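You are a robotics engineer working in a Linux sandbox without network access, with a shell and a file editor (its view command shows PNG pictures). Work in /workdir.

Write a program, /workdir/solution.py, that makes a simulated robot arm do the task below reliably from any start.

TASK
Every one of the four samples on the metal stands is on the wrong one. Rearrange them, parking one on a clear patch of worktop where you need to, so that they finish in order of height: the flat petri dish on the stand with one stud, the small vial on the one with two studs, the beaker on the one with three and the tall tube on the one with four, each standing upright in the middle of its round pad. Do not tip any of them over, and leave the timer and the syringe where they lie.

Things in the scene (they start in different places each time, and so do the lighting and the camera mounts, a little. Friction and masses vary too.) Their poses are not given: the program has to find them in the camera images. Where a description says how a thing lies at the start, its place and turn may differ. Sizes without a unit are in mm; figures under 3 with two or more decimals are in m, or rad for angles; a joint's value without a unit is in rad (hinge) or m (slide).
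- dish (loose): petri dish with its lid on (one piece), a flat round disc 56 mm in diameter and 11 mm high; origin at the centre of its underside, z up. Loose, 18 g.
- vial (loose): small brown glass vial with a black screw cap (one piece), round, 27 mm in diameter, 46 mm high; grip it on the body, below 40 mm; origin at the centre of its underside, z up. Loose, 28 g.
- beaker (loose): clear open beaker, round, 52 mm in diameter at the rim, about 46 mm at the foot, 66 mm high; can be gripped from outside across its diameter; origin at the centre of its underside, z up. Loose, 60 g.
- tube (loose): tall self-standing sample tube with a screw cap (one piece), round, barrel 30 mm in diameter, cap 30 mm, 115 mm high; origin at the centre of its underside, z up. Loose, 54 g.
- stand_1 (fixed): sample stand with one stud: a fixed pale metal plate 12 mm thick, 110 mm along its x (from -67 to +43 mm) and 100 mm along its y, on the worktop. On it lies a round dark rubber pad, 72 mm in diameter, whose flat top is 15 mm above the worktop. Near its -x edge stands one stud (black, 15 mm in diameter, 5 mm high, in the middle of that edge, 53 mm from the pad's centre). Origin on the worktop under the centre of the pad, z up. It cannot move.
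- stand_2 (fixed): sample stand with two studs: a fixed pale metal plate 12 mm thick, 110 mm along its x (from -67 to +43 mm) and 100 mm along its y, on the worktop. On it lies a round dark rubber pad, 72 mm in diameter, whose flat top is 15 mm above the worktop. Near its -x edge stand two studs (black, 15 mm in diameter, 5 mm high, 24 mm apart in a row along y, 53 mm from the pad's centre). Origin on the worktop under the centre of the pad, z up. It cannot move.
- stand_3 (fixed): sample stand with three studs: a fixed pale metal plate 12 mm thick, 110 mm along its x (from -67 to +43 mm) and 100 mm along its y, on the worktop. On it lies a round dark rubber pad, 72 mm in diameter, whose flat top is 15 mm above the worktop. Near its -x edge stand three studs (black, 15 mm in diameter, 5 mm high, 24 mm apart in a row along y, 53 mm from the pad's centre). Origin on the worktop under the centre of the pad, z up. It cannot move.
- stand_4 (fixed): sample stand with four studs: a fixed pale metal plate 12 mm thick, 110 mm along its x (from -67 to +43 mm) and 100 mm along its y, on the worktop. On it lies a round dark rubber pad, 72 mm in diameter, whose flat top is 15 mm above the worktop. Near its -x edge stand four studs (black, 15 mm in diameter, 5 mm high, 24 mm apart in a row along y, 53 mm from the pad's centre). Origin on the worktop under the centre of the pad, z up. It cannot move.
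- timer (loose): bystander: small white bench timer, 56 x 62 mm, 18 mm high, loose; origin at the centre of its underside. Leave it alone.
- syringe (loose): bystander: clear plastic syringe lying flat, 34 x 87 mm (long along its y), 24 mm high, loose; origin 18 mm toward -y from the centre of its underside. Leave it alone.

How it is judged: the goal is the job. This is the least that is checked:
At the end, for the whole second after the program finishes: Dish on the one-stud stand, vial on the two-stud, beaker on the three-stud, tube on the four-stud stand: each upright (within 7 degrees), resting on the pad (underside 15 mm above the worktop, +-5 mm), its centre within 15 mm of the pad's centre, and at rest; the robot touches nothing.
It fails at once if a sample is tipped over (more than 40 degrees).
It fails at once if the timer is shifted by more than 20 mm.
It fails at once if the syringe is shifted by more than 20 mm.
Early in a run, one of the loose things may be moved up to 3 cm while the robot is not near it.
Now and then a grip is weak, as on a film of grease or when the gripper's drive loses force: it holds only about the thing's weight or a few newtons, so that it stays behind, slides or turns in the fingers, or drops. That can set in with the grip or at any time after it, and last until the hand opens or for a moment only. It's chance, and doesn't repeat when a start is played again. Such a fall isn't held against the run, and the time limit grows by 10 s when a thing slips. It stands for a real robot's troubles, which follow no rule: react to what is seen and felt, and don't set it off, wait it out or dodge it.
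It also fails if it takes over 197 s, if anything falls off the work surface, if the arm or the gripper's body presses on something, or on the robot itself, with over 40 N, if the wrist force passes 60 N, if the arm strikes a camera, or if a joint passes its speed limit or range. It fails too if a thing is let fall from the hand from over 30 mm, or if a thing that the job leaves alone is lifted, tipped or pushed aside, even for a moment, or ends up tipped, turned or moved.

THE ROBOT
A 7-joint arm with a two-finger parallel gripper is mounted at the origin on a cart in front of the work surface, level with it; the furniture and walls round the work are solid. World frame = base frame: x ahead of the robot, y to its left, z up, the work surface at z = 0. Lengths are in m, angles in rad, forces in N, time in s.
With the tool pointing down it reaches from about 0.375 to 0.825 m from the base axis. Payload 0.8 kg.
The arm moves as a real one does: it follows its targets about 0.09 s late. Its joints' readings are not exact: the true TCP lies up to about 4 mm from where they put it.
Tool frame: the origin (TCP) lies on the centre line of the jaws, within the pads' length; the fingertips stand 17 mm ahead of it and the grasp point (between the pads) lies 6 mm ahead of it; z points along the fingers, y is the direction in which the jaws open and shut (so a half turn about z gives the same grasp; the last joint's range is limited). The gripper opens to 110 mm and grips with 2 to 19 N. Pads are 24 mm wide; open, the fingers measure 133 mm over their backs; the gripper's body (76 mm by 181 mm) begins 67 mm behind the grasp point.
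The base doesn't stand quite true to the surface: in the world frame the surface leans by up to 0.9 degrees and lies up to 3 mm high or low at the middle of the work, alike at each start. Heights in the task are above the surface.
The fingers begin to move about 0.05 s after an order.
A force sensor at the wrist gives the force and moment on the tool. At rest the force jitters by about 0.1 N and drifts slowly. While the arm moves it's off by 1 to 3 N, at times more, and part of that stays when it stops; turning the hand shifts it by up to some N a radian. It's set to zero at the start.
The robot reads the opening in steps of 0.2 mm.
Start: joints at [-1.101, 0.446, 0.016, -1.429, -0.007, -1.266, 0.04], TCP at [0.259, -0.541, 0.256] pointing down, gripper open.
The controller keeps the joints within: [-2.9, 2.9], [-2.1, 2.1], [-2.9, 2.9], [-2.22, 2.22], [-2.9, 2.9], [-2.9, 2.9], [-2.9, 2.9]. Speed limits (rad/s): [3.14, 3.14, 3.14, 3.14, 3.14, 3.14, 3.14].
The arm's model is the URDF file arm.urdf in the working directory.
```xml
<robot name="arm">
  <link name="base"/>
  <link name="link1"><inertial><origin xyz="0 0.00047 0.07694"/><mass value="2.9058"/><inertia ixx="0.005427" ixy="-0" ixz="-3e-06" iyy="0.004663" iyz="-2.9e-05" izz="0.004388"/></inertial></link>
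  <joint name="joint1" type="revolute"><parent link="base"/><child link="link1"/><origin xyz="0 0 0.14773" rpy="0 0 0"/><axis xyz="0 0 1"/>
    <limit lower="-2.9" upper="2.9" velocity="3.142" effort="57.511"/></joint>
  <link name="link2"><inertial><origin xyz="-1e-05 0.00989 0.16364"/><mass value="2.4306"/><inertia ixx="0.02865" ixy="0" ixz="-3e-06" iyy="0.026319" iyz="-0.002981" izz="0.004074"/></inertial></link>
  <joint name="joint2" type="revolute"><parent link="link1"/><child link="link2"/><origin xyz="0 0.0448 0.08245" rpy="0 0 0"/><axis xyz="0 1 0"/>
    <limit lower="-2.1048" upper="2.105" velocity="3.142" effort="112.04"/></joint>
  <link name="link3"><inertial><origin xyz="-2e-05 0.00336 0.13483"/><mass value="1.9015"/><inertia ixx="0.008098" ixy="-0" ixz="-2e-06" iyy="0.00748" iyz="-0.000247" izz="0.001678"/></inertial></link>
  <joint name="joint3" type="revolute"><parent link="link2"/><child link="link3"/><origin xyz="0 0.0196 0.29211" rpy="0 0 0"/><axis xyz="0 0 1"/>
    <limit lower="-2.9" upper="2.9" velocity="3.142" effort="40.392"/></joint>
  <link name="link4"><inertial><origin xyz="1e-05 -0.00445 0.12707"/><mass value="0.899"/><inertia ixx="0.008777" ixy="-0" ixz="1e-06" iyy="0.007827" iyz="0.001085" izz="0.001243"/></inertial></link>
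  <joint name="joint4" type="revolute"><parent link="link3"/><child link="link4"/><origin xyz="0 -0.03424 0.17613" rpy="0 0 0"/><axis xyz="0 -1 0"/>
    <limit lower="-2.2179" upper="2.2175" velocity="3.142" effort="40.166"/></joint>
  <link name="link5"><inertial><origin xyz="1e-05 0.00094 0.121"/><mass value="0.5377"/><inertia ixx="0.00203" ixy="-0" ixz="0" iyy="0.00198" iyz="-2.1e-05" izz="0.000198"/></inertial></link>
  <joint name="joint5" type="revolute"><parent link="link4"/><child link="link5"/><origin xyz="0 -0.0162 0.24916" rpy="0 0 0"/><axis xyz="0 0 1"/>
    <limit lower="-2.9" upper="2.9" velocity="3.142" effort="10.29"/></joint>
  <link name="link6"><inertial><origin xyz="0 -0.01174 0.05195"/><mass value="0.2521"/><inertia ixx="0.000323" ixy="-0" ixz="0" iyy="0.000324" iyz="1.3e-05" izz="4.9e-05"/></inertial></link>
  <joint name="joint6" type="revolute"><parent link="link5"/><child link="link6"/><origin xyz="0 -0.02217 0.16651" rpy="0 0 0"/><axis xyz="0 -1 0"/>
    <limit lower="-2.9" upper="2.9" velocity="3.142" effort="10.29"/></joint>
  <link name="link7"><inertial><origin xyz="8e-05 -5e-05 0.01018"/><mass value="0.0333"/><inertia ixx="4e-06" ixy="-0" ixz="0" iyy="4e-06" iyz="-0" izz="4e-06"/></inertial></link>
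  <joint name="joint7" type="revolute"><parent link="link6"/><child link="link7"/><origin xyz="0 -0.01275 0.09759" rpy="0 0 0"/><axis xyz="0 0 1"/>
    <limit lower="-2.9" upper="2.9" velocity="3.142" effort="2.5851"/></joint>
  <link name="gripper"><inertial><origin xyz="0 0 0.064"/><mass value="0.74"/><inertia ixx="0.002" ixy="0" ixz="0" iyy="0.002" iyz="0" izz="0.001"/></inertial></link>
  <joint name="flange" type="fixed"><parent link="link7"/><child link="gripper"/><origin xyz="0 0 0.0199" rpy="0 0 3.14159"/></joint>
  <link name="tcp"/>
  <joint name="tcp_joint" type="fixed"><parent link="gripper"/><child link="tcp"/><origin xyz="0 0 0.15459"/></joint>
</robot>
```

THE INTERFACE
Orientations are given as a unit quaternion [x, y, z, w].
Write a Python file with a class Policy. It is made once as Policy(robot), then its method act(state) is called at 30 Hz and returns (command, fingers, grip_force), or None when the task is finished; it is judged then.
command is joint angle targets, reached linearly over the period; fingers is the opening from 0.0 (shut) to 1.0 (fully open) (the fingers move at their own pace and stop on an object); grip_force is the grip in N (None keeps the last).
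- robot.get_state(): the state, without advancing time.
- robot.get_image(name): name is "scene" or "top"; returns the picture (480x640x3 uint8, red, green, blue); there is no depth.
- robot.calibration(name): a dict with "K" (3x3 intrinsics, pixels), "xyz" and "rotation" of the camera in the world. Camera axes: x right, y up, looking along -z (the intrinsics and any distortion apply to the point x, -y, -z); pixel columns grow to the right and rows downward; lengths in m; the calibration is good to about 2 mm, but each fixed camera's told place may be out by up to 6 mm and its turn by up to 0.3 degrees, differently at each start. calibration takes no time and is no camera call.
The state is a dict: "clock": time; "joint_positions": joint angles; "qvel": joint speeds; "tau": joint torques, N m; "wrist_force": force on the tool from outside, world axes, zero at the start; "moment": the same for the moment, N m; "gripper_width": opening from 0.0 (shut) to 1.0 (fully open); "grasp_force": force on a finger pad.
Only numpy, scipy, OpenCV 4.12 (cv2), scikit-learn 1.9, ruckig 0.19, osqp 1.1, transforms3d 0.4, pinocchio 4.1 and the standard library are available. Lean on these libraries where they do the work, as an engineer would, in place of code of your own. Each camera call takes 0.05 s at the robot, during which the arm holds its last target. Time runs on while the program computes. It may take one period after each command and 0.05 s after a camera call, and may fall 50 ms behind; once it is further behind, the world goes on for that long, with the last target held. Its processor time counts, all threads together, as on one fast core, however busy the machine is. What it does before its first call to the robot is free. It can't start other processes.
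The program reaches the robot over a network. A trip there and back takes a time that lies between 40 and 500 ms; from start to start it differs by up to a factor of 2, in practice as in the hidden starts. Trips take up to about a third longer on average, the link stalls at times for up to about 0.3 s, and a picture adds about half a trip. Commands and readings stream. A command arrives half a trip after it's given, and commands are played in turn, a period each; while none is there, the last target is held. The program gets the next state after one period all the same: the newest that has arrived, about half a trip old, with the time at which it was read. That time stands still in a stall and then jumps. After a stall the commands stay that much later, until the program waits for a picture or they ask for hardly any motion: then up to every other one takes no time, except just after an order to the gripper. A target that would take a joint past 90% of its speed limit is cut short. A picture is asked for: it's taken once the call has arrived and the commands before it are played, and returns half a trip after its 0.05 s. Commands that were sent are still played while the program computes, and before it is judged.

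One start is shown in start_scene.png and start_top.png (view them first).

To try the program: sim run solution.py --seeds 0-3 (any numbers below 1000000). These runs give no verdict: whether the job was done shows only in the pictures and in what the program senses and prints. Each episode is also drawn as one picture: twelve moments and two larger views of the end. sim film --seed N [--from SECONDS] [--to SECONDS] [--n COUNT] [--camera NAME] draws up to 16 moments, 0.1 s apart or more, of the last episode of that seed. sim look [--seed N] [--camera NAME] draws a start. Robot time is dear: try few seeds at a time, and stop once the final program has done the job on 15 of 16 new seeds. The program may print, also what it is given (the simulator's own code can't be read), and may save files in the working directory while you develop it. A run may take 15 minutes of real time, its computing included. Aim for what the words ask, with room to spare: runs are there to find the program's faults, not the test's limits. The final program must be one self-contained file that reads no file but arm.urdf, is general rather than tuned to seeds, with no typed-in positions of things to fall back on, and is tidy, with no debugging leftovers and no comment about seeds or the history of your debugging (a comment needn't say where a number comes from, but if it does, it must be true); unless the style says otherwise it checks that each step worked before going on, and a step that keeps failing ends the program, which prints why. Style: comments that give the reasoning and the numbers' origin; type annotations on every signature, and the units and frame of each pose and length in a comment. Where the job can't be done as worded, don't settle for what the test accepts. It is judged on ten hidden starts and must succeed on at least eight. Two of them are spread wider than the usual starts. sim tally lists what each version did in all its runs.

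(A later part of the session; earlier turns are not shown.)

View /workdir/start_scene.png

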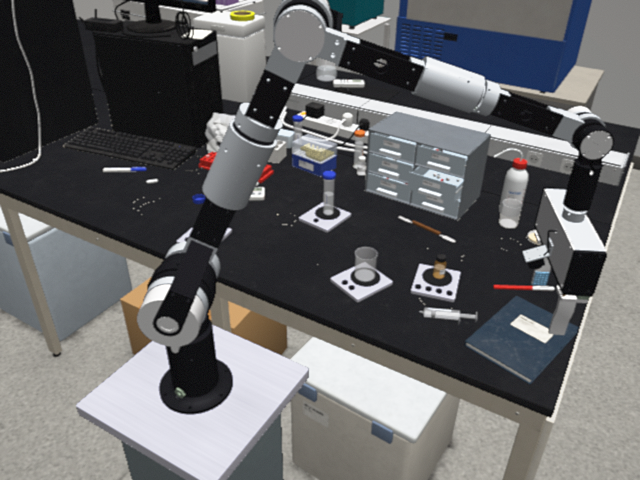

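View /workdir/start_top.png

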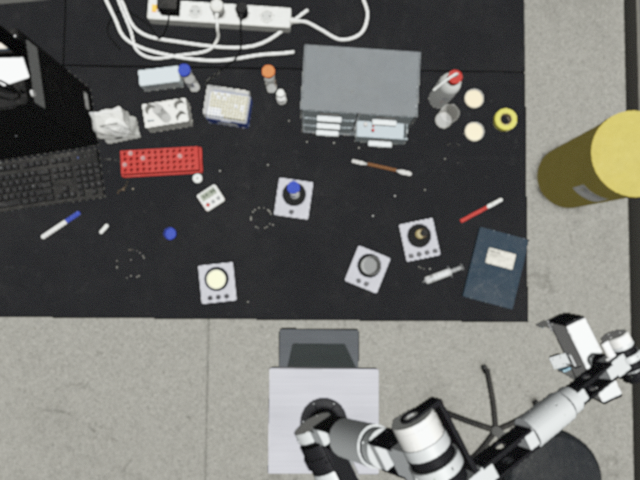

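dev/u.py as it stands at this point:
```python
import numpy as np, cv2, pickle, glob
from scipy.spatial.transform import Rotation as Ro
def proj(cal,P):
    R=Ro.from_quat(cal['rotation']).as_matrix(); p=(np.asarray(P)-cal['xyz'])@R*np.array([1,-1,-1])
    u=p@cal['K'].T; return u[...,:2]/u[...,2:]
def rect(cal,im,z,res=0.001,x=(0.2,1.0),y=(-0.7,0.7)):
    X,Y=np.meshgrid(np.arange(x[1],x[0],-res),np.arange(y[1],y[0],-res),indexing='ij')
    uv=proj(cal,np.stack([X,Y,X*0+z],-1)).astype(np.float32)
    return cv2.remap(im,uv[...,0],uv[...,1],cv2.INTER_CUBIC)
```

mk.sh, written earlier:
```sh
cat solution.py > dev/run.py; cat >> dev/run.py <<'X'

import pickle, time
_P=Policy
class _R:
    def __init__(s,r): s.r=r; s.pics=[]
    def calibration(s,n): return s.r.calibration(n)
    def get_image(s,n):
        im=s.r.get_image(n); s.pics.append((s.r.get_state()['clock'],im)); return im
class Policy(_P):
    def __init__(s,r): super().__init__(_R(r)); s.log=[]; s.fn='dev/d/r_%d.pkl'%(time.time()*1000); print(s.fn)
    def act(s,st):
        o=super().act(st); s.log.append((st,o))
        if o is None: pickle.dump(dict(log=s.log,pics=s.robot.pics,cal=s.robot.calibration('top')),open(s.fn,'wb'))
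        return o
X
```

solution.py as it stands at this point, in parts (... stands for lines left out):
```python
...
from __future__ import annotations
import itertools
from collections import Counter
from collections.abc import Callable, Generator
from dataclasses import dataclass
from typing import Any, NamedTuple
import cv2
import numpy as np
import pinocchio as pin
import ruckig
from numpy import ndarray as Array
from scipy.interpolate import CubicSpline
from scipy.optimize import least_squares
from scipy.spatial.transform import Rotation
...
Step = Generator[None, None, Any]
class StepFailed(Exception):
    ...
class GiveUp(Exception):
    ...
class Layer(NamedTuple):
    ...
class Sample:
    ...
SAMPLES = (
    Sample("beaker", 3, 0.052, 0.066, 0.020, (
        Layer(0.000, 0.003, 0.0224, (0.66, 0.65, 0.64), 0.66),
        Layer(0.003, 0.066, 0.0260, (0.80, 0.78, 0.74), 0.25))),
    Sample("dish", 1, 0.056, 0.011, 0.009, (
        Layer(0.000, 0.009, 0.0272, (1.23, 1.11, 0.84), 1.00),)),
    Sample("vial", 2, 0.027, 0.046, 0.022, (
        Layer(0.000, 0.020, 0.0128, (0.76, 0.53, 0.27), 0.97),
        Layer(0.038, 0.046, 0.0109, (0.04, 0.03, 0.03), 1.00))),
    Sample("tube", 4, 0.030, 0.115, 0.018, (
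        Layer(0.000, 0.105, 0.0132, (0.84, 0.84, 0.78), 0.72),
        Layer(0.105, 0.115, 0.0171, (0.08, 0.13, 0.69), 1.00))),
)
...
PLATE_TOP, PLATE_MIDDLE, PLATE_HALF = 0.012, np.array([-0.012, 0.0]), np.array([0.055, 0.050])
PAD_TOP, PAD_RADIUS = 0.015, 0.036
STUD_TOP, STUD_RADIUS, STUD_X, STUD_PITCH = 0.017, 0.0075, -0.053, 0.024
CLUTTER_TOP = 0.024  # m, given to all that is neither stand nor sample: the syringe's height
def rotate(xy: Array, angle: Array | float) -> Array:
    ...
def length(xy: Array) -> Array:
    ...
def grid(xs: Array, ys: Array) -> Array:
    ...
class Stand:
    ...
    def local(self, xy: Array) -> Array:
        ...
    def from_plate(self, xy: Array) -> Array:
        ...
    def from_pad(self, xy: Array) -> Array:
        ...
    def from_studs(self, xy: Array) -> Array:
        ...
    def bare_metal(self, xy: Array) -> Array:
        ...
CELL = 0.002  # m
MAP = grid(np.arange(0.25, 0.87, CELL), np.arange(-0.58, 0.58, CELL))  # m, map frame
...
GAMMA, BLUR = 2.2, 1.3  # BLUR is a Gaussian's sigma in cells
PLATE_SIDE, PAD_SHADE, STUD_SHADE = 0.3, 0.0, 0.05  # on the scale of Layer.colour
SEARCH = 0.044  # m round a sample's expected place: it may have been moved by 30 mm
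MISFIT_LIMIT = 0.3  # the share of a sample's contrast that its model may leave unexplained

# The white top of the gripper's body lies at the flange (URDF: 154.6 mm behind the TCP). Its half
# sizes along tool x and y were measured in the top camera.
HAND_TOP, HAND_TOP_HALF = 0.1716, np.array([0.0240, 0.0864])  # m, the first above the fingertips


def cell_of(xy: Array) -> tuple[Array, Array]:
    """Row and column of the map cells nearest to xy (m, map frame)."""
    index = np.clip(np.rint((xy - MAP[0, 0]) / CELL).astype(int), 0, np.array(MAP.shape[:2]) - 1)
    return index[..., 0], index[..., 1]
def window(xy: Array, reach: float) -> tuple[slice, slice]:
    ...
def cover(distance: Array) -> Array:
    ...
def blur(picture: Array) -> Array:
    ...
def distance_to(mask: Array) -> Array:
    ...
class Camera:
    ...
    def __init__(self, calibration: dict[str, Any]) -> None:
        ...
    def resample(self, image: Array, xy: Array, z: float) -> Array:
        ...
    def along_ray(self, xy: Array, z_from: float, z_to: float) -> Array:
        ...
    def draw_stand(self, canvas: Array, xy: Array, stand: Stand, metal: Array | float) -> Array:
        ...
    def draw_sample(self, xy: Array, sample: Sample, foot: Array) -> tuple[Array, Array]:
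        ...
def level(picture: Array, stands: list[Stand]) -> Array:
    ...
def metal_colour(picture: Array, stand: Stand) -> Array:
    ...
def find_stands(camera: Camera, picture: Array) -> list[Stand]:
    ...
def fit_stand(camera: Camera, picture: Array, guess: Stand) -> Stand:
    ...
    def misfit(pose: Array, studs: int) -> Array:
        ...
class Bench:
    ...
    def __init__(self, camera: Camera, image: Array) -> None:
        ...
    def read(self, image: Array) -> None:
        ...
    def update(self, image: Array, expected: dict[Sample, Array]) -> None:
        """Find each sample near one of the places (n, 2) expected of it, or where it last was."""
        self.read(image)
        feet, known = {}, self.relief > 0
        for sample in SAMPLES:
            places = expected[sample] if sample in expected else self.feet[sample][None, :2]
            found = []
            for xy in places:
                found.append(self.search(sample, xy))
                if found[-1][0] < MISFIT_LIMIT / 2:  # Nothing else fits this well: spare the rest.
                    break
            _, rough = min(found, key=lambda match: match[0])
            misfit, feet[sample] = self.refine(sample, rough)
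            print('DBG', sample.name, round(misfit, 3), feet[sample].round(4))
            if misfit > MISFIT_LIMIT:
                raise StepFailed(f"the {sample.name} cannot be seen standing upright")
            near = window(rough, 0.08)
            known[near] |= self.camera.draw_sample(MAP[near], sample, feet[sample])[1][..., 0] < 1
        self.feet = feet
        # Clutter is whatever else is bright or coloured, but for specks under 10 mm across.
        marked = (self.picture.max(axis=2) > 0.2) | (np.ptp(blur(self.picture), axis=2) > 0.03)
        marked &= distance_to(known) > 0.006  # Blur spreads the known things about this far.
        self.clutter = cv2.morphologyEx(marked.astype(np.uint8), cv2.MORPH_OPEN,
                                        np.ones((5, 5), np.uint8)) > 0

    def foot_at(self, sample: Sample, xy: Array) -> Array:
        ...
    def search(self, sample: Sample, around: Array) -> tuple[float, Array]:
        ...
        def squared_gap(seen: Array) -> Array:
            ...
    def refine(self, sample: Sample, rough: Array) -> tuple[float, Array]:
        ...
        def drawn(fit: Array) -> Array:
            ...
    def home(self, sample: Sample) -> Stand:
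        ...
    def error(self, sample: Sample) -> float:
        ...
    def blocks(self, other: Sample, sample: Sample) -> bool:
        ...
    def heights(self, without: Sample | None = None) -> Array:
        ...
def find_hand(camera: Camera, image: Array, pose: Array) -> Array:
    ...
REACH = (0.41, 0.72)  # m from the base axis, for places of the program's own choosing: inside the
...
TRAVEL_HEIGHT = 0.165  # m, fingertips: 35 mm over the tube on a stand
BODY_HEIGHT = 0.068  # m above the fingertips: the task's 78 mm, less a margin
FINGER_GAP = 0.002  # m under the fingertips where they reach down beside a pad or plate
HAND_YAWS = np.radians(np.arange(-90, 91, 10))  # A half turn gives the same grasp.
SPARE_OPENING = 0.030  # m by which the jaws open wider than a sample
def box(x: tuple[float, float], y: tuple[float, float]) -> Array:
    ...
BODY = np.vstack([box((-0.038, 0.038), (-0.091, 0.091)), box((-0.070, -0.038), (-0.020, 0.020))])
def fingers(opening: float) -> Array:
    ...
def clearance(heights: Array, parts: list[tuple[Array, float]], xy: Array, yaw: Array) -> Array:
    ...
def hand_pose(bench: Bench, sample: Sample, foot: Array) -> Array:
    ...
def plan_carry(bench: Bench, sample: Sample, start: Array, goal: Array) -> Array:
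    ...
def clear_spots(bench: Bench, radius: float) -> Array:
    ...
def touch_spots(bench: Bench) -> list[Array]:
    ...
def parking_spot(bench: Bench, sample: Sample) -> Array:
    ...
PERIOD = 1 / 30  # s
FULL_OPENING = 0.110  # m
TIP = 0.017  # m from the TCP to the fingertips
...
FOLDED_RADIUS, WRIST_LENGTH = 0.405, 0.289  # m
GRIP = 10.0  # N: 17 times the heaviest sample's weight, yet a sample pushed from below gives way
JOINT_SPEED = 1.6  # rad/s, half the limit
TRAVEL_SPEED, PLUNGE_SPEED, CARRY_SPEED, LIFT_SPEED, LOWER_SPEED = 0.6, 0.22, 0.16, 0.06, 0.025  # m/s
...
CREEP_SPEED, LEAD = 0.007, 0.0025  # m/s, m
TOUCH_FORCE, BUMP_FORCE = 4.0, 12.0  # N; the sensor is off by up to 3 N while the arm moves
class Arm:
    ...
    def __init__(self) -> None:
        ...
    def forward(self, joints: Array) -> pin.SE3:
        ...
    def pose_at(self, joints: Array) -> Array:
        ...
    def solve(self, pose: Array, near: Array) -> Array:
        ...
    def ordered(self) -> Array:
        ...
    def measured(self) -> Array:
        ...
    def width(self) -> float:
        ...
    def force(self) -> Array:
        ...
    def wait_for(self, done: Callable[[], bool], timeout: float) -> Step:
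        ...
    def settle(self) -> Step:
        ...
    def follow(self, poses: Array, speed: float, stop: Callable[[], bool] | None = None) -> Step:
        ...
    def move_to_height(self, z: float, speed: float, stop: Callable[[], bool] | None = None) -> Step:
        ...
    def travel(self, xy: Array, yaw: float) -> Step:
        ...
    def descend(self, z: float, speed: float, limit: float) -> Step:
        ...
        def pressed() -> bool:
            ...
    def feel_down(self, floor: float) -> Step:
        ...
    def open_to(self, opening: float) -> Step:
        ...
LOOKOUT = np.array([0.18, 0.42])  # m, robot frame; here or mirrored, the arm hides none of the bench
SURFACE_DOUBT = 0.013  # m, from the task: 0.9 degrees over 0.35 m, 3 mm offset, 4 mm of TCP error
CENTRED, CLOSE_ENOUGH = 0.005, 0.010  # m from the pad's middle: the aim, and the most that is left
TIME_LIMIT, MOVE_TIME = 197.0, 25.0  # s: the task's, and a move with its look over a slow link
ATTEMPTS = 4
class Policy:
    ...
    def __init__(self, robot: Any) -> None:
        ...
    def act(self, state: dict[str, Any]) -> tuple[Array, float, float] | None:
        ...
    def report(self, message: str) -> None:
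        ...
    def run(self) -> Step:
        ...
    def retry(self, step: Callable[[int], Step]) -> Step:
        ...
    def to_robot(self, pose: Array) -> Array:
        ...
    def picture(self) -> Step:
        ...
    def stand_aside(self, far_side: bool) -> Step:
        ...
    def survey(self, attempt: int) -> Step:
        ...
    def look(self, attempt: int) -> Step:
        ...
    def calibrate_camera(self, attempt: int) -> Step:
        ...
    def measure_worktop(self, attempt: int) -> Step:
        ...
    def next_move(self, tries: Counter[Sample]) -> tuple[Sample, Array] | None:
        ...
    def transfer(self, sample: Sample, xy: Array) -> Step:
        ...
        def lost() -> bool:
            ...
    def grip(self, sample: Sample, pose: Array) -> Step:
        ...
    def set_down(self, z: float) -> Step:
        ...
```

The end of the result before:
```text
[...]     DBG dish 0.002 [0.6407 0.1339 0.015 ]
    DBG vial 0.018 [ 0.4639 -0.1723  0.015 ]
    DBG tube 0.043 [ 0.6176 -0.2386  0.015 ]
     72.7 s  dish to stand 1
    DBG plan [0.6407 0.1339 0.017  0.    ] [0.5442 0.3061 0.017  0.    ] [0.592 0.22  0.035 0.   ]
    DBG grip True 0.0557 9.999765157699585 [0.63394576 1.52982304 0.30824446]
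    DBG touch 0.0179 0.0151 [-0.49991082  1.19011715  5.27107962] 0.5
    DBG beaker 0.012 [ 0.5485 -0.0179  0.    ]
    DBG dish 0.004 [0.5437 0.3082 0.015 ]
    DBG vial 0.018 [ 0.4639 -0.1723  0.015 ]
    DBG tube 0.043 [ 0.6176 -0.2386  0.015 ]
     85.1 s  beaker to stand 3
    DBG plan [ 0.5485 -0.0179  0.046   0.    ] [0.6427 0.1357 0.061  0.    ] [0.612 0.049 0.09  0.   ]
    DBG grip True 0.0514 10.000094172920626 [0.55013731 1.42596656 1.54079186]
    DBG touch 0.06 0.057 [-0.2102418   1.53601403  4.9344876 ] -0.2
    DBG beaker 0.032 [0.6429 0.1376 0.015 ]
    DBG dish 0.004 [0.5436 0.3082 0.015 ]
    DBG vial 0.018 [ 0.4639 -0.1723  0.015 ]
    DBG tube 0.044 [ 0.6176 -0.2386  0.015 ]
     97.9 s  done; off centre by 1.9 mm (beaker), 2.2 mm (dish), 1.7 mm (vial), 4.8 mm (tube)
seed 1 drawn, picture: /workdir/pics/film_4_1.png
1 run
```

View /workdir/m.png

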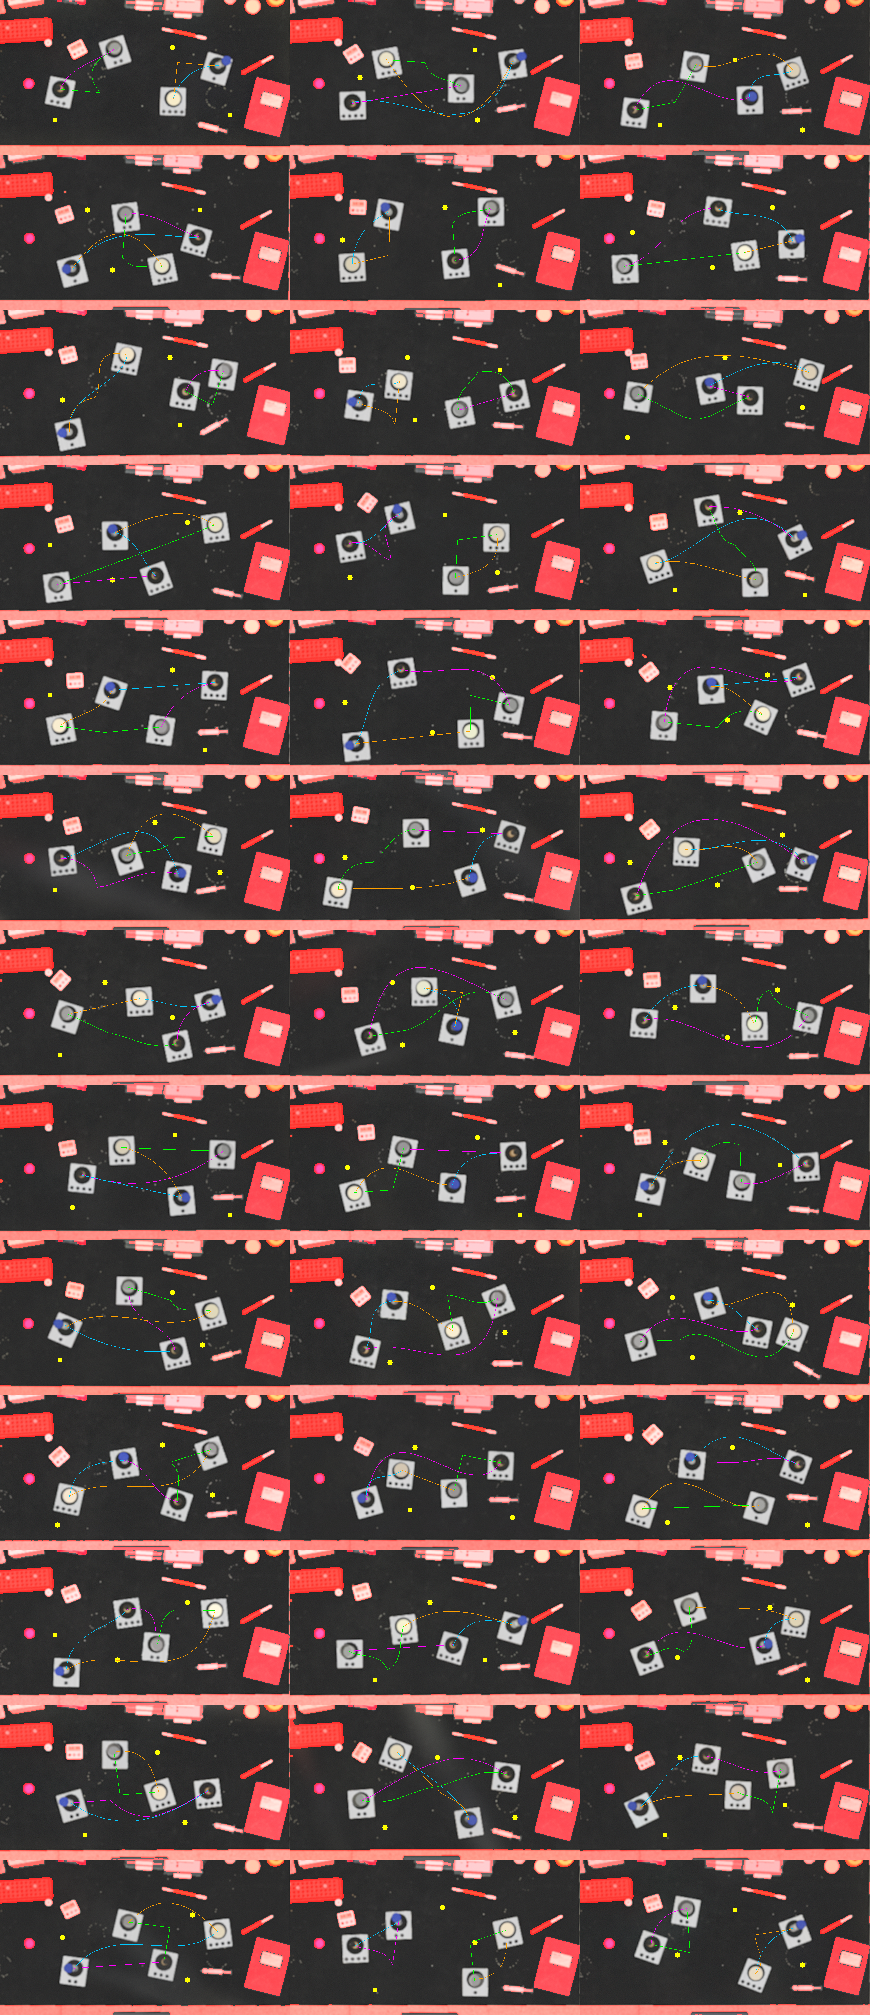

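```bash
cd /workdir; cat > dev/pl.py <<'E'
import sys; sys.path[:0]=['dev','.']
import pickle,numpy as np,solution as S
d=pickle.load(open(sys.argv[1],'rb')); A=S.Arm()
for st,o in d['log'][::int(sys.argv[4])]:
    if o and float(sys.argv[2])<st['clock']<float(sys.argv[3]):
        print('%.2f'%st['clock'],'cmd %.1f'%(1e3*A.pose_at(o[0])[2]),(1e3*A.pose_at(st['joint_positions'])[:3]).round(1),'F',st['wrist_force'].round(1),'w %.1f/%.0f g %.1f'%(st['gripper_width']*110,o[1]*110,st['grasp_force']))
E
python dev/pl.py dev/d/r_1799219280010.pkl 27 30.3 3; echo;  python dev/pl.py dev/d/r_1799219280010.pkl 39 43.3 3
cat > dev/v3.py <<'E'
import sys; sys.path[:0]=['dev','.']
from u import *; import solution as S
from scipy.ndimage import map_coordinates as mc
d=pickle.load(open(sorted(glob.glob('dev/d/p1*'))[-1],'rb')); A=S.Arm(); C=S.Camera(d['cal']['top'])
for i in (0,2,3,4,5,6,7):
    tag,t,s,st,q=d['pics'][i]; p=A.pose_at(st['joint_positions'])
    ax=np.arange(-.11,.1101,.0002); g=C.resample(t,p[:2]+S.rotate(S.grid(ax,ax),p[3]),p[2]+S.HAND_TOP).mean(2)
    def e(v):
        k=np.where(v>(np.percentile(v,85)+v.min())/2)[0]; return ax[k[0]].round(4),ax[k[-1]].round(4)
    sel=lambda a,b:(ax>a)&(ax<b)
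    print(i,p.round(3),e(g[:,sel(.06,.075)].mean(1)*(abs(ax)<.04)),e(g[:,sel(-.075,-.06)].mean(1)*(abs(ax)<.04)),e(g[sel(-.012,.012)].mean(0)))
    if i<4:
        try: print(S.find_hand(C,t,p))
        except Exception as x: print(x)
E
python dev/v3.py
```

View /workdir/pics/film_4_1.png

```text
27.08 cmd 70.4 [ 469.1 -183.6  132.5] F [0.7 1.4 1.8] w 82.1/82 g 0.0
27.20 cmd 60.4 [ 469.2 -183.6  110.1] F [0.9 1.5 0.5] w 82.1/82 g 0.0
27.30 cmd 56.6 [ 468.2 -183.3   88.2] F [ 0.5  1.4 -0.1] w 82.1/82 g 0.0
27.40 cmd 56.3 [ 467.6 -183.1   71.1] F [ 0.7  1.8 -0.3] w 82.1/82 g 0.0
27.50 cmd 56.3 [ 467.1 -183.1   60.7] F [ 0.5  1.3 -0.3] w 82.1/82 g 0.0
27.60 cmd 56.3 [ 466.8 -183.3   56.8] F [ 0.7  1.6 -0. ] w 82.1/82 g 0.0
27.70 cmd 56.3 [ 467.  -183.5   56.6] F [0.7 1.5 0.4] w 82.1/82 g 0.0
27.80 cmd 56.3 [ 466.9 -183.6   56.5] F [0.6 1.6 0.3] w 82.1/0 g 0.0
27.89 cmd 56.3 [ 466.7 -183.6   56.4] F [0.8 1.7 0.2] w 82.1/0 g 0.0
28.00 cmd 56.3 [ 466.5 -183.5   56.3] F [0.7 1.6 0.3] w 73.3/0 g 0.0
28.10 cmd 56.3 [ 466.4 -183.5   56.3] F [0.9 1.7 0.3] w 59.6/0 g 0.0
28.20 cmd 56.3 [ 466.4 -183.6   56.3] F [0.9 1.7 0.7] w 51.4/0 g 10.0
28.30 cmd 56.5 [ 466.4 -183.6   56.3] F [0.9 1.6 0.7] w 51.4/0 g 10.0
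28.35 cmd 57.9 [ 466.4 -183.6   56.3] F [0.9 1.6 0.7] w 51.4/0 g 10.0
28.50 cmd 61.0 [ 466.4 -183.6   56.3] F [0.9 1.4 0.4] w 51.6/0 g 4.7
28.59 cmd 65.9 [ 466.1 -183.4   56.3] F [1.2 1.5 0.4] w 51.6/0 g 4.7
28.70 cmd 71.8 [ 464.5 -182.9   57.6] F [ 0.8  1.4 -1.1] w 51.6/0 g 4.7
28.79 cmd 77.5 [ 463.  -182.5   61.2] F [ 1.1  1.4 -0.2] w 51.6/0 g 4.7
28.89 cmd 81.8 [ 462.5 -182.3   67.1] F [ 0.7  1.6 -0.4] w 51.6/0 g 4.7
28.99 cmd 84.4 [ 464.1 -183.    74.3] F [0.8 1.9 0.2] w 50.8/0 g 4.3
29.10 cmd 85.2 [ 465.6 -183.5   80.7] F [ 0.9  1.6 -0.2] w 21.4/0 g 0.0
29.18 cmd 85.3 [ 466.  -183.6   83.5] F [0.5 1.7 0.2] w 4.2/0 g 0.0
29.30 cmd 85.3 [ 466.1 -183.5   85.1] F [0.4 1.6 0. ] w 0.5/0 g 0.0
29.40 cmd 85.3 [ 466.1 -183.5   85.2] F [ 0.4  1.5 -0. ] w 0.5/82 g 0.0
29.50 cmd 85.3 [ 466.2 -183.5   85.2] F [0.4 1.6 0.1] w 2.8/82 g 0.0
29.59 cmd 85.3 [ 466.2 -183.4   85.3] F [0.6 1.5 0.1] w 13.7/82 g 0.0
29.70 cmd 85.3 [ 466.3 -183.5   85.3] F [0.5 1.5 0. ] w 28.8/82 g 0.0
29.80 cmd 85.3 [ 466.3 -183.5   85.3] F [0.5 1.4 0.1] w 42.9/82 g 0.0
29.90 cmd 85.3 [ 466.3 -183.5   85.3] F [0.5 1.5 0.1] w 57.1/82 g 0.0
30.00 cmd 85.3 [ 466.3 -183.5   85.3] F [ 0.5  1.5 -0. ] w 71.4/82 g 0.0
30.10 cmd 85.3 [ 466.3 -183.5   85.3] F [0.4 1.4 0.1] w 80.5/82 g 0.0
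30.20 cmd 86.0 [ 466.3 -183.5   85.3] F [0.4 1.4 0. ] w 81.8/82 g 0.0

39.18 cmd 83.1 [553.2 -29.4  87.1] F [ 0.6  1.5 -0.2] w 51.4/0 g 10.0
39.28 cmd 80.7 [553.2 -29.4  87.1] F [ 0.5  1.5 -0.3] w 51.4/0 g 10.0
39.38 cmd 78.2 [553.2 -29.4  86.9] F [ 0.4  1.6 -0.3] w 51.4/0 g 10.0
39.48 cmd 75.7 [553.9 -29.4  85.9] F [ 0.3  1.8 -0.3] w 51.4/0 g 10.0
39.58 cmd 73.2 [554.8 -29.4  84.3] F [ 0.7  1.5 -0.4] w 51.4/0 g 10.0
39.67 cmd 70.7 [555.7 -29.5  82.5] F [ 0.4  1.7 -0.2] w 51.4/0 g 10.0
39.78 cmd 68.2 [555.9 -29.5  79.9] F [ 0.5  1.6 -0.4] w 51.4/0 g 10.0
39.85 cmd 65.7 [555.2 -29.4  77.7] F [ 0.   1.4 -0.5] w 51.4/0 g 10.0
39.98 cmd 63.2 [554.1 -29.5  73.7] F [ 0.5  1.2 -0.6] w 51.4/0 g 10.0
40.08 cmd 60.7 [553.7 -29.4  71. ] F [ 0.4  1.  -0.5] w 51.4/0 g 10.0
40.18 cmd 58.2 [553.5 -29.4  68.4] F [ 0.6  1.7 -0.5] w 51.4/0 g 10.0
40.28 cmd 55.7 [553.4 -29.5  65.9] F [ 0.5  1.7 -0.6] w 51.4/0 g 10.0
40.38 cmd 53.2 [553.3 -29.4  63.3] F [0.5 1.8 0. ] w 51.4/0 g 10.0
40.48 cmd 50.7 [553.3 -29.5  60.8] F [ 0.6  1.5 -0.4] w 51.4/0 g 10.0
40.58 cmd 48.5 [553.3 -29.5  58.3] F [ 1.   1.3 -0.6] w 51.4/0 g 10.0
40.69 cmd 47.0 [553.3 -29.4  55.6] F [ 0.5  1.4 -0.4] w 51.4/0 g 10.0
40.78 cmd 46.3 [553.2 -29.5  53.3] F [ 0.7  1.9 -0.5] w 51.4/0 g 10.0
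40.88 cmd 46.1 [553.2 -29.4  50.8] F [ 0.5  1.9 -0.1] w 51.4/0 g 10.0
40.98 cmd 46.1 [553.2 -29.4  48.6] F [ 0.9  1.3 -0.1] w 51.4/0 g 10.0
41.08 cmd 46.1 [553.2 -29.5  47. ] F [ 0.8  1.4 -0.3] w 51.4/0 g 10.0
41.18 cmd 45.9 [553.2 -29.5  46.2] F [ 0.9  1.4 -0.4] w 51.4/0 g 10.0
41.28 cmd 45.2 [553.2 -29.5  46.1] F [ 0.9  1.5 -0. ] w 51.4/0 g 10.0
41.38 cmd 44.5 [553.4 -29.5  46.1] F [0.6 1.4 0.2] w 51.4/0 g 10.0
41.46 cmd 43.8 [553.5 -29.5  45.7] F [0.4 1.4 0.3] w 51.4/0 g 10.0
41.58 cmd 43.1 [553.2 -29.5  44.6] F [ 0.4  1.4 -0.2] w 51.4/0 g 10.0
41.68 cmd 42.4 [553.1 -29.4  44.1] F [ 0.3  1.6 -0.1] w 51.4/0 g 10.0
41.78 cmd 41.7 [553.2 -29.4  43.6] F [0.5 1.4 0.1] w 51.4/0 g 10.0
41.88 cmd 41.0 [553.2 -29.4  43.1] F [0.1 1.4 2.4] w 51.4/0 g 10.0
41.98 cmd 40.3 [553.6 -29.5  42.7] F [0.3 1.7 2.4] w 51.4/0 g 10.0
42.08 cmd 40.1 [553.8 -29.5  42.1] F [0.2 1.6 2.5] w 51.4/0 g 10.0
42.18 cmd 40.1 [553.9 -29.5  41.2] F [0.9 1.4 1.8] w 51.4/0 g 10.0
42.28 cmd 40.1 [553.5 -29.5  40.3] F [1.  1.3 1.7] w 51.3/82 g 10.0
42.39 cmd 40.1 [553.4 -29.5  40.1] F [0.9 1.4 1.7] w 51.3/82 g 10.0
42.48 cmd 40.1 [552.9 -29.4  39.9] F [0.5 1.6 0.3] w 59.1/82 g 0.0
42.58 cmd 40.1 [552.7 -29.4  39.8] F [0.5 1.6 0.3] w 72.5/82 g 0.0
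42.68 cmd 40.1 [552.7 -29.4  39.8] F [0.6 1.6 0.1] w 80.8/82 g 0.0
42.78 cmd 40.9 [552.7 -29.4  39.8] F [0.6 1.4 0. ] w 81.9/82 g 0.0
42.88 cmd 45.9 [552.7 -29.5  39.8] F [0.5 1.5 0. ] w 81.9/82 g 0.0
42.98 cmd 57.4 [552.5 -29.5  39.8] F [0.7 1.4 0.1] w 82.1/82 g 0.0
43.08 cmd 75.4 [549.9 -29.4  41.5] F [ 0.7  1.  -0.8] w 82.1/82 g 0.0
43.18 cmd 97.0 [547.4 -29.5  51.4] F [ 0.3  1.9 -0.6] w 82.1/82 g 0.0
43.28 cmd 118.9 [548.6 -29.7  70. ] F [ 0.4  1.5 -0.2] w 82.1/82 g 0.0
0 [ 0.45  -0.     0.233 -0.   ] (np.float64(-0.04), np.float64(0.019)) (np.float64(-0.0256), np.float64(0.0206)) (np.float64(-0.092), np.float64(0.0944))
DBG hand 0.89737207
[-0.0025  0.011 ]
2 [ 0.45   0.     0.043 -0.   ] (np.float64(-0.035), np.float64(0.0184)) (np.float64(-0.0246), np.float64(0.02)) (np.float64(-0.11), np.float64(0.0934))
DBG hand 0.9683133
[-0.002   0.0095]
3 [ 0.45  -0.     0.043  0.   ] (np.float64(-0.035), np.float64(0.0184)) (np.float64(-0.0246), np.float64(0.02)) (np.float64(-0.11), np.float64(0.0934))
DBG hand 0.96726495
[-0.002   0.0095]
4 [ 0.45  -0.     0.043  1.57 ] (np.float64(-0.0138), np.float64(0.0264)) (np.float64(-0.0144), np.float64(0.0304)) (np.float64(-0.083), np.float64(0.0864))
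5 [0.45  0.    0.043 1.57 ] (np.float64(-0.0138), np.float64(0.0264)) (np.float64(-0.0144), np.float64(0.0304)) (np.float64(-0.083), np.float64(0.0864))
6 [ 0.45  -0.     0.043 -1.57 ] (np.float64(-0.0304), np.float64(0.014)) (np.float64(-0.0266), np.float64(0.0138)) (np.float64(-0.0866), np.float64(0.083))
7 [ 0.45  -0.     0.043 -1.57 ] (np.float64(-0.0304), np.float64(0.014)) (np.float64(-0.0264), np.float64(0.0138)) (np.float64(-0.0864), np.float64(0.083))
```

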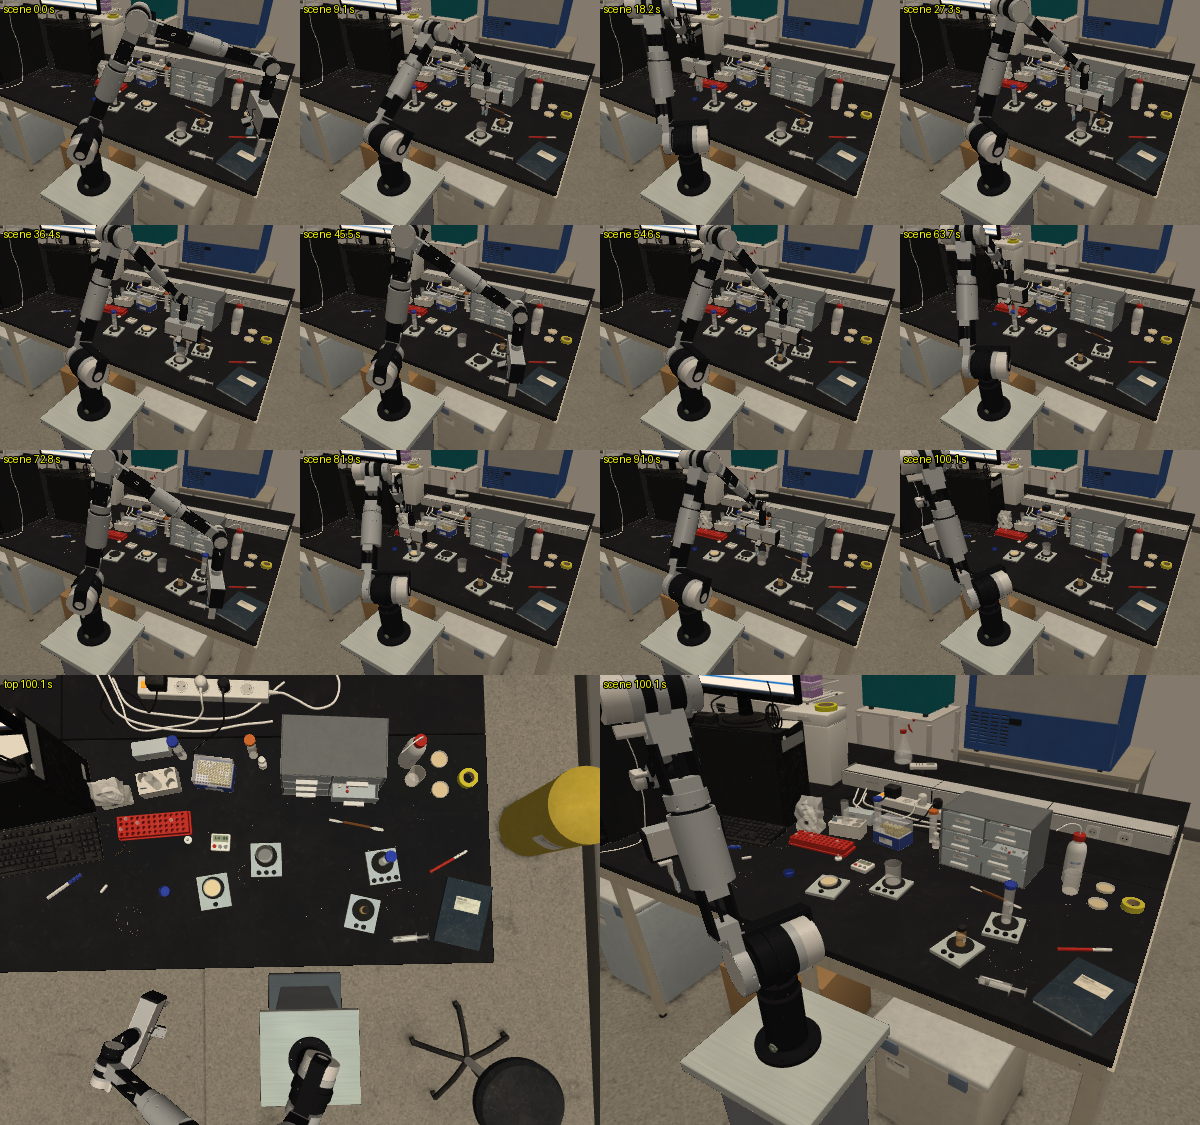

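```bash
cd /workdir; sed -i 's/np.array(\[0.0240, 0.0864\])/np.array([0.0222, 0.0847])/' solution.py
python - <<'E'
s=open('solution.py').read()
s=s.replace("""            print('DBG', sample.name, round(misfit, 3), feet[sample].round(4))
""","""            if sample in expected or misfit > .1 or length(feet[sample][:2] - self.feet[sample][:2]) > .001: print('DBG', sample.name, round(misfit, 3), feet[sample].round(4), 'res', (1e3*(feet[sample][:2]-places[0])).round(1))
""")
open('solution.py','w').write(s)
E
sh dev/mk.sh; sim run dev/run.py --seeds 2-5 | tee dev/o2.txt
```

```text
seed 2: ran (106.08 s, 6.47 s of it while the program computed)
  peaks (forces smoothed over 0.04 s; joint_speed as a share of its limit): {'wrist_N': 13.49, 'joint_speed': 0.42}
  printed:
    dev/d/r_1799219483620.pkl
    DBG beaker 0.034 [0.694  0.1051 0.015 ] res [0.4 0.4]
    DBG dish 0.002 [0.4622 0.2913 0.015 ] res [2.6 2.8]
    DBG vial 0.026 [ 0.6335 -0.2998  0.015 ] res [ 0.4 -5.2]
    DBG tube 0.011 [ 0.4664 -0.0627  0.015 ] res [-1.5  1.7]
    DBG hand 0.9979555
      4.3 s  the camera is off by [5.  3.5] mm
    DBG touch -0.0048 -0.013 [-1.52472618  0.87227923  4.26825983] 0.2
    DBG touch -0.0013 -0.013 [-0.45751753  0.47617748  3.83746035] -0.3
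    DBG touch -0.0 -0.013 [-0.893959    0.08226318  4.39085284] -0.3
     21.7 s  the worktop leans by 0.69 degrees
    DBG [-0.00023999  0.01211356 -0.00242036] [[ 6.40000000e-01 -1.80000000e-01 -4.75439544e-03]
     [ 4.10000000e-01  1.00000000e-01 -1.30740098e-03]
     [ 5.80000000e-01  2.10000000e-01 -1.57066446e-05]]
     24.4 s  beaker to the worktop
    DBG plan [0.694  0.1051 0.061  0.    ] [ 0.66  -0.06   0.046  0.   ] [0.677 0.023 0.09  0.   ]
    DBG grip True 0.0517 10.000098189921118 [0.22805614 0.04862795 0.33123268]
    DBG touch 0.0425 0.0397 [-0.82845179  0.15753335  3.57935858] -0.7
    DBG beaker 0.021 [ 0.6614 -0.0594  0.    ] res [1.4 0.6]
     38.4 s  dish to stand 1
    DBG plan [0.4622 0.2912 0.017  0.    ] [0.6936 0.1047 0.017  0.    ] [0.543 0.154 0.035 0.   ]
    DBG grip True 0.0557 9.999553263187408 [-0.1063912   0.06613692  0.48575284]
    DBG touch 0.0156 0.0127 [-0.63047021  0.62040579  4.47774407] -0.2
    DBG dish 0.003 [0.6961 0.1066 0.015 ] res [2.5 1.9]
     52.3 s  tube to stand 4
    DBG plan [ 0.4664 -0.0627  0.112   0.    ] [0.4595 0.2885 0.112  0.    ] [0.482 0.113 0.139 0.   ]
    DBG grip True 0.0288 9.999131578369997 [0.04793739 0.24852956 0.68242231]
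    DBG touch 0.1128 0.11 [-0.31259578 -0.00828259  4.32761402] -0.7
    DBG tube 0.043 [0.4568 0.2928 0.015 ] res [-2.8  4.4]
     65.0 s  vial to stand 2
    DBG plan [ 0.6335 -0.2997  0.039   0.    ] [ 0.4679 -0.0644  0.039   0.    ] [ 0.597 -0.15   0.07   0.   ]
    DBG grip True 0.0263 9.998903037482023 [-0.03196313  0.57088711  0.55116636]
    DBG touch 0.0354 0.0327 [-0.46796145  0.53510006  4.63706849] -0.1
    DBG vial 0.038 [ 0.4662 -0.0643  0.015 ] res [-1.6  0.1]
     79.6 s  beaker to stand 3
    DBG plan [ 0.6614 -0.0595  0.046   0.    ] [ 0.6331 -0.2946  0.061   0.    ] [ 0.647 -0.177  0.09   0.   ]
    DBG grip True 0.0517 10.000018277205527 [-0.09926902  0.5817818   0.40762135]
    DBG touch 0.0546 0.0519 [-0.62142527  1.01245137  4.37661216] -0.6
    DBG beaker 0.027 [ 0.6347 -0.2953  0.015 ] res [ 1.5 -0.7]
     93.2 s  tube to stand 4
    DBG plan [0.4568 0.2928 0.112  0.    ] [0.4595 0.2885 0.112  0.    ] [0.458 0.291 0.139 0.   ]
    DBG grip True 0.0288 9.96991118842061 [-0.11634069  0.1452388   0.0271758 ]
    DBG touch 0.1124 0.11 [ 0.05222628 -0.11438781  3.87174665] -0.6
    DBG tube 0.057 [0.46   0.2881 0.015 ] res [ 0.4 -0.4]
    104.3 s  done; off centre by 1.7 mm (beaker), 3.2 mm (dish), 1.6 mm (vial), 0.6 mm (tube)
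seed 3: ran (79.05 s, 4.8 s of it while the program computed)
  peaks (forces smoothed over 0.04 s; joint_speed as a share of its limit): {'wrist_N': 34.5, 'joint_speed': 0.43}
  printed:
    dev/d/r_1799219484692.pkl
    DBG beaker 0.029 [ 0.4538 -0.1033  0.015 ] res [-1.5 -2.7]
    DBG dish 0.002 [0.3959 0.3267 0.015 ] res [-1.  -1.6]
    DBG vial 0.017 [ 0.5775 -0.2629  0.015 ] res [ 2.9 -4. ]
    DBG tube 0.025 [0.5707 0.1355 0.015 ] res [0.5 2. ]
    DBG hand 0.99746335
      4.9 s  the camera is off by [ 1. -2.] mm
    DBG touch -0.0055 -0.013 [-1.09710381  0.37621156  3.77982634] -0.3
    DBG touch -0.0041 -0.013 [-1.5734446   0.55100814  3.54641016] -0.7
    DBG touch 0.0018 -0.013 [-1.37589581 -0.71521187  4.10729809] 0.0
     23.2 s  the worktop leans by 0.69 degrees
    DBG [-0.00016688  0.01210869 -0.00238665] [[ 0.36       -0.25       -0.0054739 ]
     [ 0.67       -0.13       -0.00407259]
     [ 0.5         0.35        0.00176795]]
     25.6 s  beaker to the worktop
    DBG plan [ 0.4538 -0.1033  0.061   0.    ] [ 0.6   -0.11   0.046  0.   ] [ 0.527 -0.107  0.09   0.   ]
    DBG grip True 0.0511 10.00000301878913 [-0.23231829  0.08358782  0.06668831]
    DBG beaker 0.02 [ 0.6001 -0.1094  0.    ] res [0.1 0.6]
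     39.0 s  vial to stand 2
    DBG plan [ 0.5775 -0.2629  0.039   0.    ] [ 0.4553 -0.1006  0.039   0.    ] [ 0.531 -0.17   0.07   0.   ]
    DBG grip True 0.0263 9.99707254080704 [-0.35512905  0.19035894 -0.08782247]
    DBG touch 0.0351 0.0323 [-1.00789105  0.48473526  4.87397745] -0.4
    DBG vial 0.023 [ 0.4541 -0.1026  0.015 ] res [-1.2 -2. ]
     51.6 s  beaker to stand 3
    DBG plan [ 0.6001 -0.1094  0.046   0.    ] [ 0.5745 -0.2589  0.061   0.    ] [ 0.569 -0.181  0.09   0.   ]
    DBG grip True 0.0509 10.000088392615112 [-0.39173542 -0.12109867  0.05713829]
    DBG touch 0.0552 0.0524 [-1.09147345  0.30309603  4.25818016] -1.3
    DBG beaker 0.028 [ 0.576  -0.2603  0.015 ] res [ 1.4 -1.3]
     64.0 s  dish to the worktop
    DBG plan [0.3959 0.3267 0.017  0.3491] [0.4   0.16  0.002 0.   ] [0.398 0.243 0.035 0.175]
    DBG grip True 0.0557 10.00012457370758 [-0.3211053   0.11689098  0.45472309]
    DBG touch -0.0004 -0.0015 [-0.41222605 -0.88473586  7.77102146] -0.2
    Stopped: the jaws do not open.
seed 4: ran (101.74 s, 6.33 s of it while the program computed)
  peaks (forces smoothed over 0.04 s; joint_speed as a share of its limit): {'wrist_N': 11.22, 'joint_speed': 0.46}
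  printed:
    dev/d/r_1799219485938.pkl
    DBG beaker 0.063 [ 0.5563 -0.0959  0.015 ] res [0.8 0.5]
    DBG dish 0.004 [0.6399 0.1182 0.015 ] res [ 1. -3.]
    DBG vial 0.024 [ 0.554  -0.2547  0.015 ] res [-1. -2.]
    DBG tube 0.029 [0.5432 0.323  0.015 ] res [1.6 4. ]
    DBG hand 0.997037
      4.7 s  the camera is off by [-2.5  6.5] mm
    DBG touch -0.0062 -0.013 [0.5110334  0.63806412 6.61038548] 0.1
    DBG touch -0.0027 -0.013 [-0.62937688 -0.13361145  4.19558502] -0.0
    DBG touch 0.0017 -0.013 [-0.02298888 -0.79820283  5.4000737 ] 0.2
     22.6 s  the worktop leans by 0.69 degrees
    DBG [-0.00010536  0.0121027  -0.0025331 ] [[ 0.36       -0.3        -0.00620184]
     [ 0.67       -0.01       -0.00272472]
     [ 0.42        0.35        0.00165859]]
     24.9 s  beaker to the worktop
    DBG plan [ 0.5563 -0.0959  0.061   0.    ] [ 0.39  -0.16   0.046  0.   ] [ 0.487 -0.163  0.09   0.   ]
    DBG grip True 0.0516 9.99993318037573 [ 0.89351271 -0.14639099  0.17524099]
    DBG touch 0.0413 0.0385 [ 0.67757211 -0.3060585   3.46910959] -0.8
    DBG beaker 0.02 [ 0.391  -0.1586  0.    ] res [1.  1.4]
     38.4 s  vial to stand 2
    DBG plan [ 0.5539 -0.2547  0.039   0.    ] [ 0.5555 -0.0964  0.039   0.    ] [ 0.555 -0.176  0.07   0.   ]
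    DBG grip True 0.0261 9.99880554412357 [ 1.05011213 -0.39793039  0.09164524]
    DBG touch 0.035 0.0322 [-0.16886239 -0.24796322  6.39825478] -0.2
    DBG vial 0.011 [ 0.5559 -0.0963  0.015 ] res [0.5 0.1]
     50.8 s  beaker to stand 3
    DBG plan [ 0.391  -0.1586  0.046   0.    ] [ 0.555  -0.2527  0.061   0.    ] [ 0.473 -0.206  0.09   0.   ]
    DBG grip True 0.0516 10.000052242542633 [1.03272046 0.01002432 0.8136541 ]
    DBG beaker 0.057 [ 0.5543 -0.2509  0.015 ] res [-0.6  1.8]
     63.0 s  dish to the worktop
    DBG plan [0.6399 0.1182 0.017  0.    ] [0.48  0.18  0.002 0.   ] [0.56  0.149 0.035 0.   ]
    DBG grip True 0.0557 9.999595284461975 [ 1.39569227 -0.56860435  0.21711165]
    DBG touch 0.0015 -0.0014 [0.01304299 0.13862563 5.12170801] 0.4
    DBG dish 0.002 [0.4808 0.1811 0.    ] res [0.8 1.1]
     75.6 s  tube to stand 4
    DBG plan [0.5432 0.323  0.112  0.    ] [0.6388 0.1211 0.112  0.    ] [0.625 0.238 0.139 0.   ]
    DBG grip True 0.0291 9.997800099346534 [ 1.23902462 -0.53024049  0.01677478]
    DBG touch 0.1104 0.1079 [ 0.99082184 -0.5723341   3.68470336] -0.8
    DBG tube 0.051 [0.639  0.1204 0.015 ] res [ 0.1 -0.8]
     87.5 s  dish to stand 1
    DBG plan [0.4808 0.1811 0.002  0.    ] [0.5416 0.319  0.017  0.    ] [0.511 0.25  0.035 0.   ]
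    DBG grip True 0.0557 9.999511241912842 [ 1.39113851 -0.25334097  0.32850854]
    DBG touch 0.0181 0.0153 [ 0.30942093 -0.70494731  5.2669086 ] -0.1
    DBG dish 0.004 [0.5418 0.3203 0.015 ] res [0.2 1.3]
     99.9 s  done; off centre by 2.0 mm (beaker), 1.3 mm (dish), 0.5 mm (vial), 0.8 mm (tube)
seed 5: ran (98.45 s, 5.05 s of it while the program computed)
  peaks (forces smoothed over 0.04 s; joint_speed as a share of its limit): {'wrist_N': 13.16, 'joint_speed': 0.45}
  printed:
    dev/d/r_1799219485922.pkl
    DBG beaker 0.036 [0.6443 0.0762 0.015 ] res [ 0.9 -4.1]
    DBG dish 0.003 [0.4476 0.3712 0.015 ] res [ 1.2 -3. ]
    DBG vial 0.013 [ 0.444  -0.1089  0.015 ] res [ 3.7 -4. ]
    DBG tube 0.064 [ 0.6511 -0.285   0.015 ] res [-0.7  1.3]
    DBG hand 0.996872
      4.3 s  the camera is off by [1.  2.5] mm
    DBG touch -0.0065 -0.013 [-0.5564331  -0.27109525  4.19876962] -0.1
    DBG touch -0.0041 -0.013 [-2.64970768 -0.23427232  5.35591261] 0.6
    DBG touch 0.0006 -0.013 [-1.54789968 -1.13057454  6.13441048] 0.4
     23.0 s  the worktop leans by 0.69 degrees
    DBG [-0.00018874  0.01211823 -0.00244669] [[ 5.00000000e-01 -3.30000000e-01 -6.54007700e-03]
     [ 6.70000000e-01 -1.30000000e-01 -4.14851654e-03]
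     [ 4.30000000e-01  2.60000000e-01  6.22892815e-04]]
     25.4 s  beaker to the worktop
    DBG plan [0.6443 0.0762 0.061  0.    ] [0.53  0.23  0.046 0.   ] [0.617 0.175 0.09  0.   ]
    DBG grip True 0.0511 9.999969498534824 [-0.55343476 -0.74415292  0.20216043]
    DBG touch 0.0461 0.0432 [-1.34735489 -1.01152124  5.12669942] -0.6
    DBG beaker 0.013 [0.531  0.2321 0.    ] res [1.  2.1]
     38.9 s  vial to stand 2
    DBG plan [ 0.444  -0.1089  0.039   0.    ] [0.6434 0.0803 0.039  0.    ] [ 0.57  -0.041  0.07   0.   ]
    DBG grip True 0.0263 9.996640692952496 [-0.51930075 -0.80351641  0.23259307]
    DBG touch 0.0372 0.0344 [-1.42285371 -1.17248923  4.55177404] -0.1
    DBG vial 0.022 [0.645  0.0821 0.015 ] res [1.6 1.7]
     52.8 s  tube to stand 4
    DBG plan [ 0.6511 -0.285   0.112   0.    ] [ 0.4404 -0.1049  0.112   0.    ] [ 0.57  -0.166  0.139  0.   ]
    DBG grip True 0.0289 9.999848738183346 [-0.37688211 -0.75033135  0.45604064]
    DBG touch 0.1075 0.1052 [-1.0320256  -1.15432911  4.22013429] -0.3
    DBG tube 0.036 [ 0.4402 -0.1054  0.015 ] res [-0.1 -0.5]
     66.3 s  dish to stand 1
    DBG plan [0.4476 0.3712 0.017  0.    ] [ 0.6518 -0.2863  0.017   0.    ] [0.514 0.031 0.035 0.   ]
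    DBG grip True 0.0557 9.999550580978394 [-0.75968914 -0.87982288 -0.15553382]
    DBG touch 0.0108 0.008 [-1.33459582 -0.37070067  4.87535245] 0.0
    DBG dish 0.006 [ 0.653  -0.2865  0.015 ] res [ 1.2 -0.2]
     83.2 s  beaker to stand 3
    DBG plan [0.531  0.2321 0.046  0.    ] [0.4464 0.3742 0.061  0.    ] [0.521 0.322 0.09  0.   ]
    DBG grip True 0.0511 9.999947952505863 [-0.50063234 -0.93254119 -0.18585747]
    DBG touch 0.0628 0.06 [-0.69032282 -1.44163811  3.66137308] -0.9
    DBG beaker 0.03 [0.4468 0.3768 0.015 ] res [0.3 2.6]
     96.5 s  done; off centre by 2.6 mm (beaker), 1.2 mm (dish), 2.3 mm (vial), 0.5 mm (tube)
seed 2 drawn, picture: /workdir/pics/film_8_2.png
seed 3 drawn, picture: /workdir/pics/film_8_3.png
seed 4 drawn, picture: /workdir/pics/film_8_4.png
seed 5 drawn, picture: /workdir/pics/film_8_5.png
4 run
```

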